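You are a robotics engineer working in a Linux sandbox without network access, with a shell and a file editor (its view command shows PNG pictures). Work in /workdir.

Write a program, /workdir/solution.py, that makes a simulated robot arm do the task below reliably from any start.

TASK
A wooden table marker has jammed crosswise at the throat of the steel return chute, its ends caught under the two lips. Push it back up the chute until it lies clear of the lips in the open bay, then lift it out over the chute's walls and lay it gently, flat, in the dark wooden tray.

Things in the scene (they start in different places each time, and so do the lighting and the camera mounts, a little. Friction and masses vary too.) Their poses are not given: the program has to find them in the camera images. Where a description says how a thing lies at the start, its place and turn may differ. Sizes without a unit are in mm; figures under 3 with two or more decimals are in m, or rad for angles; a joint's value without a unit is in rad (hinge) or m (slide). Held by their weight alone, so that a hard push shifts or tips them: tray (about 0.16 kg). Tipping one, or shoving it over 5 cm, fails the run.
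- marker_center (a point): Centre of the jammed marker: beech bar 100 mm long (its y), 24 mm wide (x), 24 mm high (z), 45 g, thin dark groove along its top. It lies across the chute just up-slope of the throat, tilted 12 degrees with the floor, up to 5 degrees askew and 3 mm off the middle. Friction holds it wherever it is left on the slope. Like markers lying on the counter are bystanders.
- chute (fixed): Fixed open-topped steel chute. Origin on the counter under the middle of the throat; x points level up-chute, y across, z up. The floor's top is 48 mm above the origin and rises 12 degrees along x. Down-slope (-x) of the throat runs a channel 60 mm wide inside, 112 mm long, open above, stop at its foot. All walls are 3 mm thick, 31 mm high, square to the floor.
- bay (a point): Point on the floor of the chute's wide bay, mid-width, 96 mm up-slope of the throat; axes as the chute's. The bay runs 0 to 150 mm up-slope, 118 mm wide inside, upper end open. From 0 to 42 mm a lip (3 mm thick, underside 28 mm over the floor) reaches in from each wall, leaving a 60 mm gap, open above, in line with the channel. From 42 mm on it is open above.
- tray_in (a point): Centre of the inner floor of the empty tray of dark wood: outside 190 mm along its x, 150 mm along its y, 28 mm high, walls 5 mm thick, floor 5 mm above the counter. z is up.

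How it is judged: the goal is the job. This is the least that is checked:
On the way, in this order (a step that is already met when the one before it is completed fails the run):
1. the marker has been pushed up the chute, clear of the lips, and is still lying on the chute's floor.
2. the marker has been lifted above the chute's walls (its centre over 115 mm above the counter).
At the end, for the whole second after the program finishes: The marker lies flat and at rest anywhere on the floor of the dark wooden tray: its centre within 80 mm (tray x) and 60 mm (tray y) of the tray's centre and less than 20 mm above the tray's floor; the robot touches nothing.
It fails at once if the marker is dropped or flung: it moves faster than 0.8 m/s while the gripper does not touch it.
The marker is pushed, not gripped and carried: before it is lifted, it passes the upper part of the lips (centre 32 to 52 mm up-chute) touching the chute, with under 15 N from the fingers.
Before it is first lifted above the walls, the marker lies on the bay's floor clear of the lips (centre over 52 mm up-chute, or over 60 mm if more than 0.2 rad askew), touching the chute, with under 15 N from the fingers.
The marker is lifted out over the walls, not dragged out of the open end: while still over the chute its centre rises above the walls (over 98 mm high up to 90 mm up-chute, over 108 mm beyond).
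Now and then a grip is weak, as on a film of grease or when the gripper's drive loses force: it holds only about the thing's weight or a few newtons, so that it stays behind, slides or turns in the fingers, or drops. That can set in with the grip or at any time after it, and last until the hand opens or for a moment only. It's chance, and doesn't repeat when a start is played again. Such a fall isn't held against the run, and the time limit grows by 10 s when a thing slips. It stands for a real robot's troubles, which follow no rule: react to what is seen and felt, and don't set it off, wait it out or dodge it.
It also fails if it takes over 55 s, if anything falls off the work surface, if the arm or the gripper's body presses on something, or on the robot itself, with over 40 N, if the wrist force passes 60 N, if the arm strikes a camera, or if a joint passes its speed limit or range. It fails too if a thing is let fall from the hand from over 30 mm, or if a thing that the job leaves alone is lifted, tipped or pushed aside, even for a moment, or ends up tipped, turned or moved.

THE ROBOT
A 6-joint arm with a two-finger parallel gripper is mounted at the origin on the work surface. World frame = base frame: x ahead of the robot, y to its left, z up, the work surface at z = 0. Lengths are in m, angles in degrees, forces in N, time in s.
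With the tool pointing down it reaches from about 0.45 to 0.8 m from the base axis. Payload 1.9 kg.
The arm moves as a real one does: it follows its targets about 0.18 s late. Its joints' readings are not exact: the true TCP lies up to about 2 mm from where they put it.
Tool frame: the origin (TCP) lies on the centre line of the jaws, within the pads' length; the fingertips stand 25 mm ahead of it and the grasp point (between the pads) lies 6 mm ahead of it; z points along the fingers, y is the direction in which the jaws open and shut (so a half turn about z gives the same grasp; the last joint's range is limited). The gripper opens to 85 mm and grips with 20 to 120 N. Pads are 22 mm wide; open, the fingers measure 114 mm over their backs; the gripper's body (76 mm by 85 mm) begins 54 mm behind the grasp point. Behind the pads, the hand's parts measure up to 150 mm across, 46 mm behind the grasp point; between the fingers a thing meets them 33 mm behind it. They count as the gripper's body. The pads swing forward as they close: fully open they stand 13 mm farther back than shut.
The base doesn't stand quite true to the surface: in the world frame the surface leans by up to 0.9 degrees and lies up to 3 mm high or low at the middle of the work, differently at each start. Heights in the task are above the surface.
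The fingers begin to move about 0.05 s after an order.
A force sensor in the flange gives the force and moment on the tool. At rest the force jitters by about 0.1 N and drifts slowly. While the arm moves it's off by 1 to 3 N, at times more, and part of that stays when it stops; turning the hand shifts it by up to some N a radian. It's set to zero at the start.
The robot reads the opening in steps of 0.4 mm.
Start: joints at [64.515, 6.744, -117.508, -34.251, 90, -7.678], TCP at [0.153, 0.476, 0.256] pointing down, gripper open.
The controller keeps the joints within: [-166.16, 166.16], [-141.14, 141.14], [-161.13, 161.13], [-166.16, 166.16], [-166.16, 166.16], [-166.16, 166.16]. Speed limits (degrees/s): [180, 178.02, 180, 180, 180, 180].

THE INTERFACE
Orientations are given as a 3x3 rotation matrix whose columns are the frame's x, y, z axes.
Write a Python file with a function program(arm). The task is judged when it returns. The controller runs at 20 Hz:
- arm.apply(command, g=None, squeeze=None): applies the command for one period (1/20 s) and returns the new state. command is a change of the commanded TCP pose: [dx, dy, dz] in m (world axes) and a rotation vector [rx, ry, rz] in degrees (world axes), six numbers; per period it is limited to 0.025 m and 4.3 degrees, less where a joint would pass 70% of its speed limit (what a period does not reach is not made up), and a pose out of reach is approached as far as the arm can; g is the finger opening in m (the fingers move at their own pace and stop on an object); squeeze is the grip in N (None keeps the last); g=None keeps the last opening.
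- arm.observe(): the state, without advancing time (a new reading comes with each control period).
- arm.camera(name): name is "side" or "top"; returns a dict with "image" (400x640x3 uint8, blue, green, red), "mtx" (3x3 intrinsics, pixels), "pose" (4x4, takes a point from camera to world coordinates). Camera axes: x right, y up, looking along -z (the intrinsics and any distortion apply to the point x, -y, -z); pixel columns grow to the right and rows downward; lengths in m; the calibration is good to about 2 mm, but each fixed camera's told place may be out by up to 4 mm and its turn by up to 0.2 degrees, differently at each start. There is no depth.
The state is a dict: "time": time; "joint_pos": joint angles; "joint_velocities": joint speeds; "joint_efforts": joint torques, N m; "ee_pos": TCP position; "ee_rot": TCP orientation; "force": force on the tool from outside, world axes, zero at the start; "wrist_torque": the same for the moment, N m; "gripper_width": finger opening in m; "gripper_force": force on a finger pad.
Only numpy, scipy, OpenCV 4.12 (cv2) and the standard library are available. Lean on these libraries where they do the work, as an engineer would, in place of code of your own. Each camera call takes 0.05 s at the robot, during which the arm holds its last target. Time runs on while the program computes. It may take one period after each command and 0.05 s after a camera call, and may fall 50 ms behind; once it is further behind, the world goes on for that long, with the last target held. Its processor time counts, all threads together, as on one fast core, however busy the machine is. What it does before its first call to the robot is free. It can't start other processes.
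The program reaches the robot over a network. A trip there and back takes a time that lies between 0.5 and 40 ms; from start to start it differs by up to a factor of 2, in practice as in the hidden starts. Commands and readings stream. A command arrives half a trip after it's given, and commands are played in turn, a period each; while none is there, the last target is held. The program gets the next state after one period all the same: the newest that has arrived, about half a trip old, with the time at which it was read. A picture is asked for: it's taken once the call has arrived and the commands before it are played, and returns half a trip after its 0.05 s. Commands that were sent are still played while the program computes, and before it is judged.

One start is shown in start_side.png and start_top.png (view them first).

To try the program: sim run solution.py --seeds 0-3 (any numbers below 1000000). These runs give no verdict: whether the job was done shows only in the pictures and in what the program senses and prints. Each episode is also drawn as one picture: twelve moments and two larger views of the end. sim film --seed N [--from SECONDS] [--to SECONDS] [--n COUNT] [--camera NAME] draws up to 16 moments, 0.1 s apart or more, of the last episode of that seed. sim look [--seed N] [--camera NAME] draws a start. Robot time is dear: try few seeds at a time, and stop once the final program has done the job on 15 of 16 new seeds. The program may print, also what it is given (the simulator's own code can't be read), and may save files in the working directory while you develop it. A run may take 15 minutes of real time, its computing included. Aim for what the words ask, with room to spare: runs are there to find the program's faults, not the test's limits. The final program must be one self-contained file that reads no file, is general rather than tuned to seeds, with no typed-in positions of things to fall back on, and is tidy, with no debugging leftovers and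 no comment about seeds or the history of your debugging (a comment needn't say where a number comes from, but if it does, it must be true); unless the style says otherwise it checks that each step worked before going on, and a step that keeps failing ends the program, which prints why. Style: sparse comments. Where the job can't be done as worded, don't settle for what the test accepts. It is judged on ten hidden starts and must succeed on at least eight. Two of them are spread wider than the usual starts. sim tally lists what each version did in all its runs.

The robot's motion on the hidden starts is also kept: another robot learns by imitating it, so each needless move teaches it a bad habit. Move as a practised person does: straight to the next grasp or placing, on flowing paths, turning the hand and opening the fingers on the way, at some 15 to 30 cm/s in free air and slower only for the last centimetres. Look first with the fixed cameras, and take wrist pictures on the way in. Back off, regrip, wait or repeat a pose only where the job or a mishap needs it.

View /workdir/start_side.png

View /workdir/start_top.png

```bash
cd /workdir; ls -la; sim --help; sim run --help; sim look --help; sim film --help; nproc; python -V
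```

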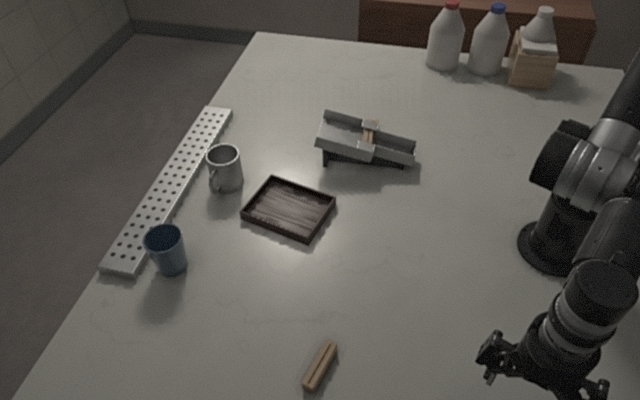

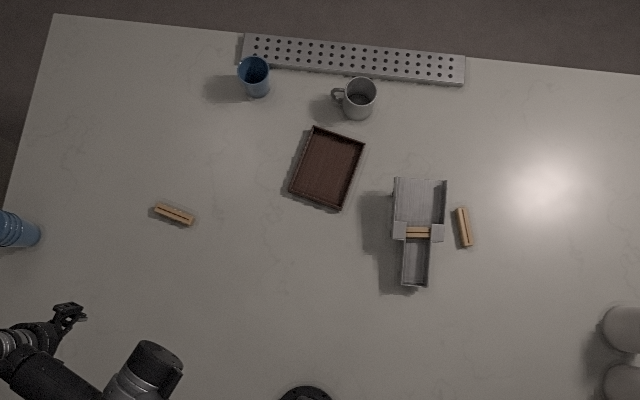

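```text
total 640
drwxr-xr-x  3 agent agent   4096 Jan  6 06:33 .
drwxr-xr-x 23 root  root    4096 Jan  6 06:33 ..
drwxr-xr-x  2 agent agent   4096 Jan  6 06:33 pics
-rw-r--r--  1 agent agent 339484 Jan  1  1970 start_side.png
-rw-r--r--  1 agent agent 300760 Jan  1  1970 start_top.png
usage: sim [-h] {run,look,film,tally} ...

positional arguments:
  {run,look,film,tally}

options:
  -h, --help            show this help message and exit
usage: sim run [-h] [--seeds SEEDS] [--film] program

positional arguments:
  program

options:
  -h, --help     show this help message and exit
  --seeds SEEDS
  --film
usage: sim look [-h] [--seed SEED] [--camera CAMERA]

options:
  -h, --help       show this help message and exit
  --seed SEED
  --camera CAMERA
usage: sim film [-h] [--seed SEED] [--from START] [--to STOP] [--n N]
                [--camera CAMERA]

options:
  -h, --help       show this help message and exit
  --seed SEED
  --from START
  --to STOP
  --n N
  --camera CAMERA
4
Python 3.13.15
```

```bash
cd /workdir; for s in 0 1 2 3; do sim look --seed $s; done; ls pics; python -c "import cv2,scipy,numpy;print(cv2.__version__,scipy.__version__,numpy.__version__)"; pip list 2>/dev/null
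```

```text
picture: /workdir/pics/look_1.png
picture: /workdir/pics/look_2.png
picture: /workdir/pics/look_3.png
picture: /workdir/pics/look_4.png
look_1.png
look_2.png
look_3.png
look_4.png
4.12.0 1.16.1 2.3.5
```

View /workdir/pics/look_1.png

View /workdir/pics/look_2.png

View /workdir/pics/look_3.png

View /workdir/pics/look_4.png

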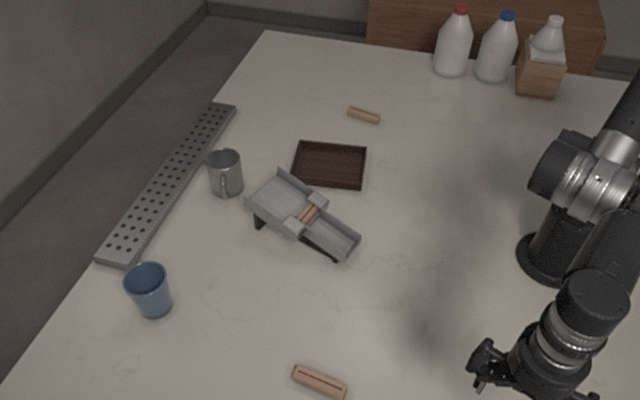

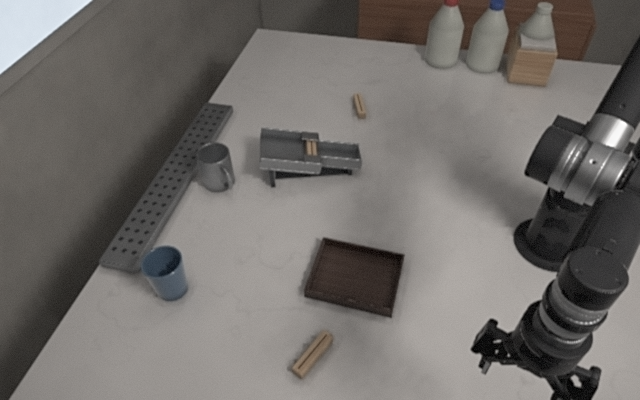

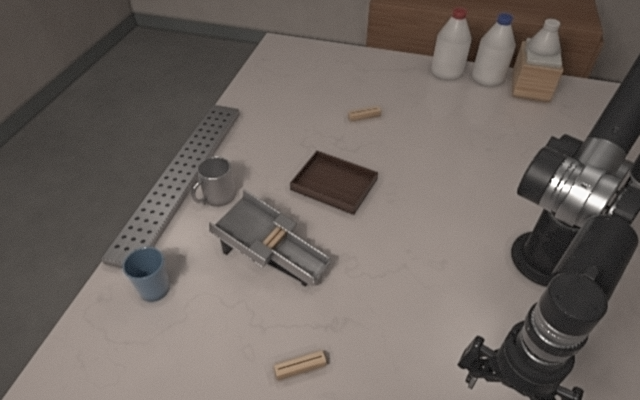

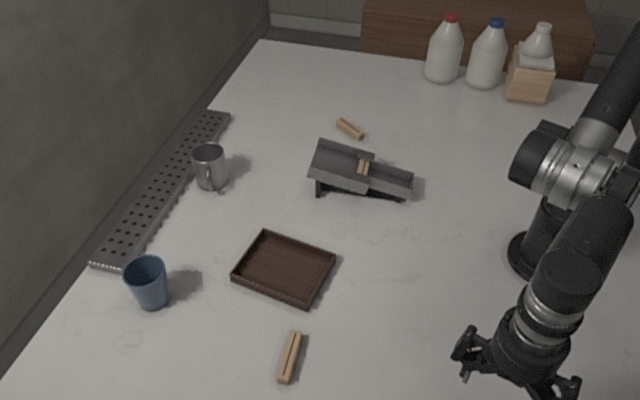

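```bash
cd /workdir; mkdir -p data; cat > cap.py <<'E'
import numpy as np, pickle, os, glob
def program(arm):
    s=arm.observe()
    d={n:arm.camera(n) for n in ("top","side")}
    k=len(glob.glob('/workdir/data/c*.pkl'))
    import time
    name='/workdir/data/c%d.pkl'%int(abs(d['top']['pose'][0,3])*1e9)
    pickle.dump((s,d),open(name,'wb'))
    print(name)
    if k==0:
        print(s)
        for n in d: print({a:b for a,b in d[n].items() if a!='image'})
E
time sim run cap.py --seeds 0-3; ls data pics
```

```text
seed 0: ran (1.43 s)
  peaks (forces smoothed over 0.04 s; joint_speed as a share of its limit): {'wrist_N': 0.01, 'joint_speed': 0.0}
  printed:
    /workdir/data/c286980854.pkl
    {'time': 0.0, 'joint_pos': array([  64.5150436 ,    6.77279688, -117.53525937,  -34.23771669,
             90.0002596 ,   -7.67786962]), 'joint_velocities': array([ 0.02208147, -0.01488999, -0.04904646, -0.01509106, -0.04236695,
           -0.00441196]), 'joint_efforts': array([-3.10496272e-02, -2.54470918e+01,  1.82939750e+01, -4.38573740e+00,
           -3.80317901e-03,  2.30060891e-03]), 'ee_pos': array([0.15279277, 0.47585173, 0.25578531]), 'ee_rot': array([[ 3.05812748e-01,  9.52091529e-01, -5.32318950e-04],
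           [ 9.52090901e-01, -3.05813165e-01, -1.10625411e-03],
           [-1.21604531e-03, -1.68509420e-04, -9.99999246e-01]]), 'force': array([0., 0., 0.]), 'wrist_torque': array([-5.23877077e-05, -7.37111784e-04,  4.45886584e-04]), 'gripper_force': 0.0, 'gripper_width': 0.085281}
    {'mtx': array([[463.93977707,   0.        , 313.29354495],
           [  0.        , 463.93977707, 201.53843491],
           [  0.        ,   0.        ,   1.        ]]), 'pose': array([[-0.02345483,  0.97612753, -0.21592805,  0.28698085],
           [-0.99967061, -0.0251509 , -0.00510994,  0.01105614],
           [-0.01041874,  0.21573708,  0.97639591,  1.18703956],
           [ 0.        ,  0.        ,  0.        ,  1.        ]])}
    {'mtx': array([[488.62474133,   0.        , 321.60563473],
           [  0.        , 488.62474133, 196.87231398],
           [  0.        ,   0.        ,   1.        ]]), 'pose': array([[-0.96449883,  0.19895932, -0.17365827,  0.33713165],
           [-0.2638343 , -0.69717728,  0.66658481,  0.78016093],
           [ 0.01155266,  0.68873728,  0.72491896,  0.89985919],
           [ 0.        ,  0.        ,  0.        ,  1.        ]])}
seed 1: ran (1.44 s)
  peaks (forces smoothed over 0.04 s; joint_speed as a share of its limit): {'wrist_N': 0.02, 'joint_speed': 0.0}
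  printed:
    /workdir/data/c286658388.pkl
seed 2: ran (1.43 s)
  peaks (forces smoothed over 0.04 s; joint_speed as a share of its limit): {'wrist_N': 0.02, 'joint_speed': 0.0}
  printed:
    /workdir/data/c278125259.pkl
seed 3: ran (1.44 s)
  peaks (forces smoothed over 0.04 s; joint_speed as a share of its limit): {'wrist_N': 0.03, 'joint_speed': 0.0}
  printed:
    /workdir/data/c276588633.pkl
4 run
data:
c276588633.pkl
c278125259.pkl
c286658388.pkl
c286980854.pkl

pics:
look_1.png
look_2.png
look_3.png
look_4.png

real	0m3.720s
user	0m0.024s
sys	0m0.017s
```

```bash
cd /workdir; sim run cap.py --seeds 4-23 > cap.log; python - <<'E'
import re,os
L=open('/workdir/cap.log').read()
for s,n in re.findall(r'seed (\d+):.*?(/workdir/data/c\d+.pkl)',L,re.S): os.rename(n,'/workdir/data/s%s.pkl'%s)
for s,n in enumerate([286980854,286658388,278125259,276588633]): os.rename('/workdir/data/c%d.pkl'%n,'/workdir/data/s%d.pkl'%s)
import pickle,cv2,numpy as np
ims=[pickle.load(open('/workdir/data/s%d.pkl'%i,'rb'))[1]['top']['image'] for i in range(24)]
for k in range(2):
    cv2.imwrite('/workdir/m%d.png'%k,np.vstack([np.hstack(ims[k*12+r*3:k*12+r*3+3]) for r in range(4)]))
E
```

View /workdir/m0.png

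View /workdir/m1.png

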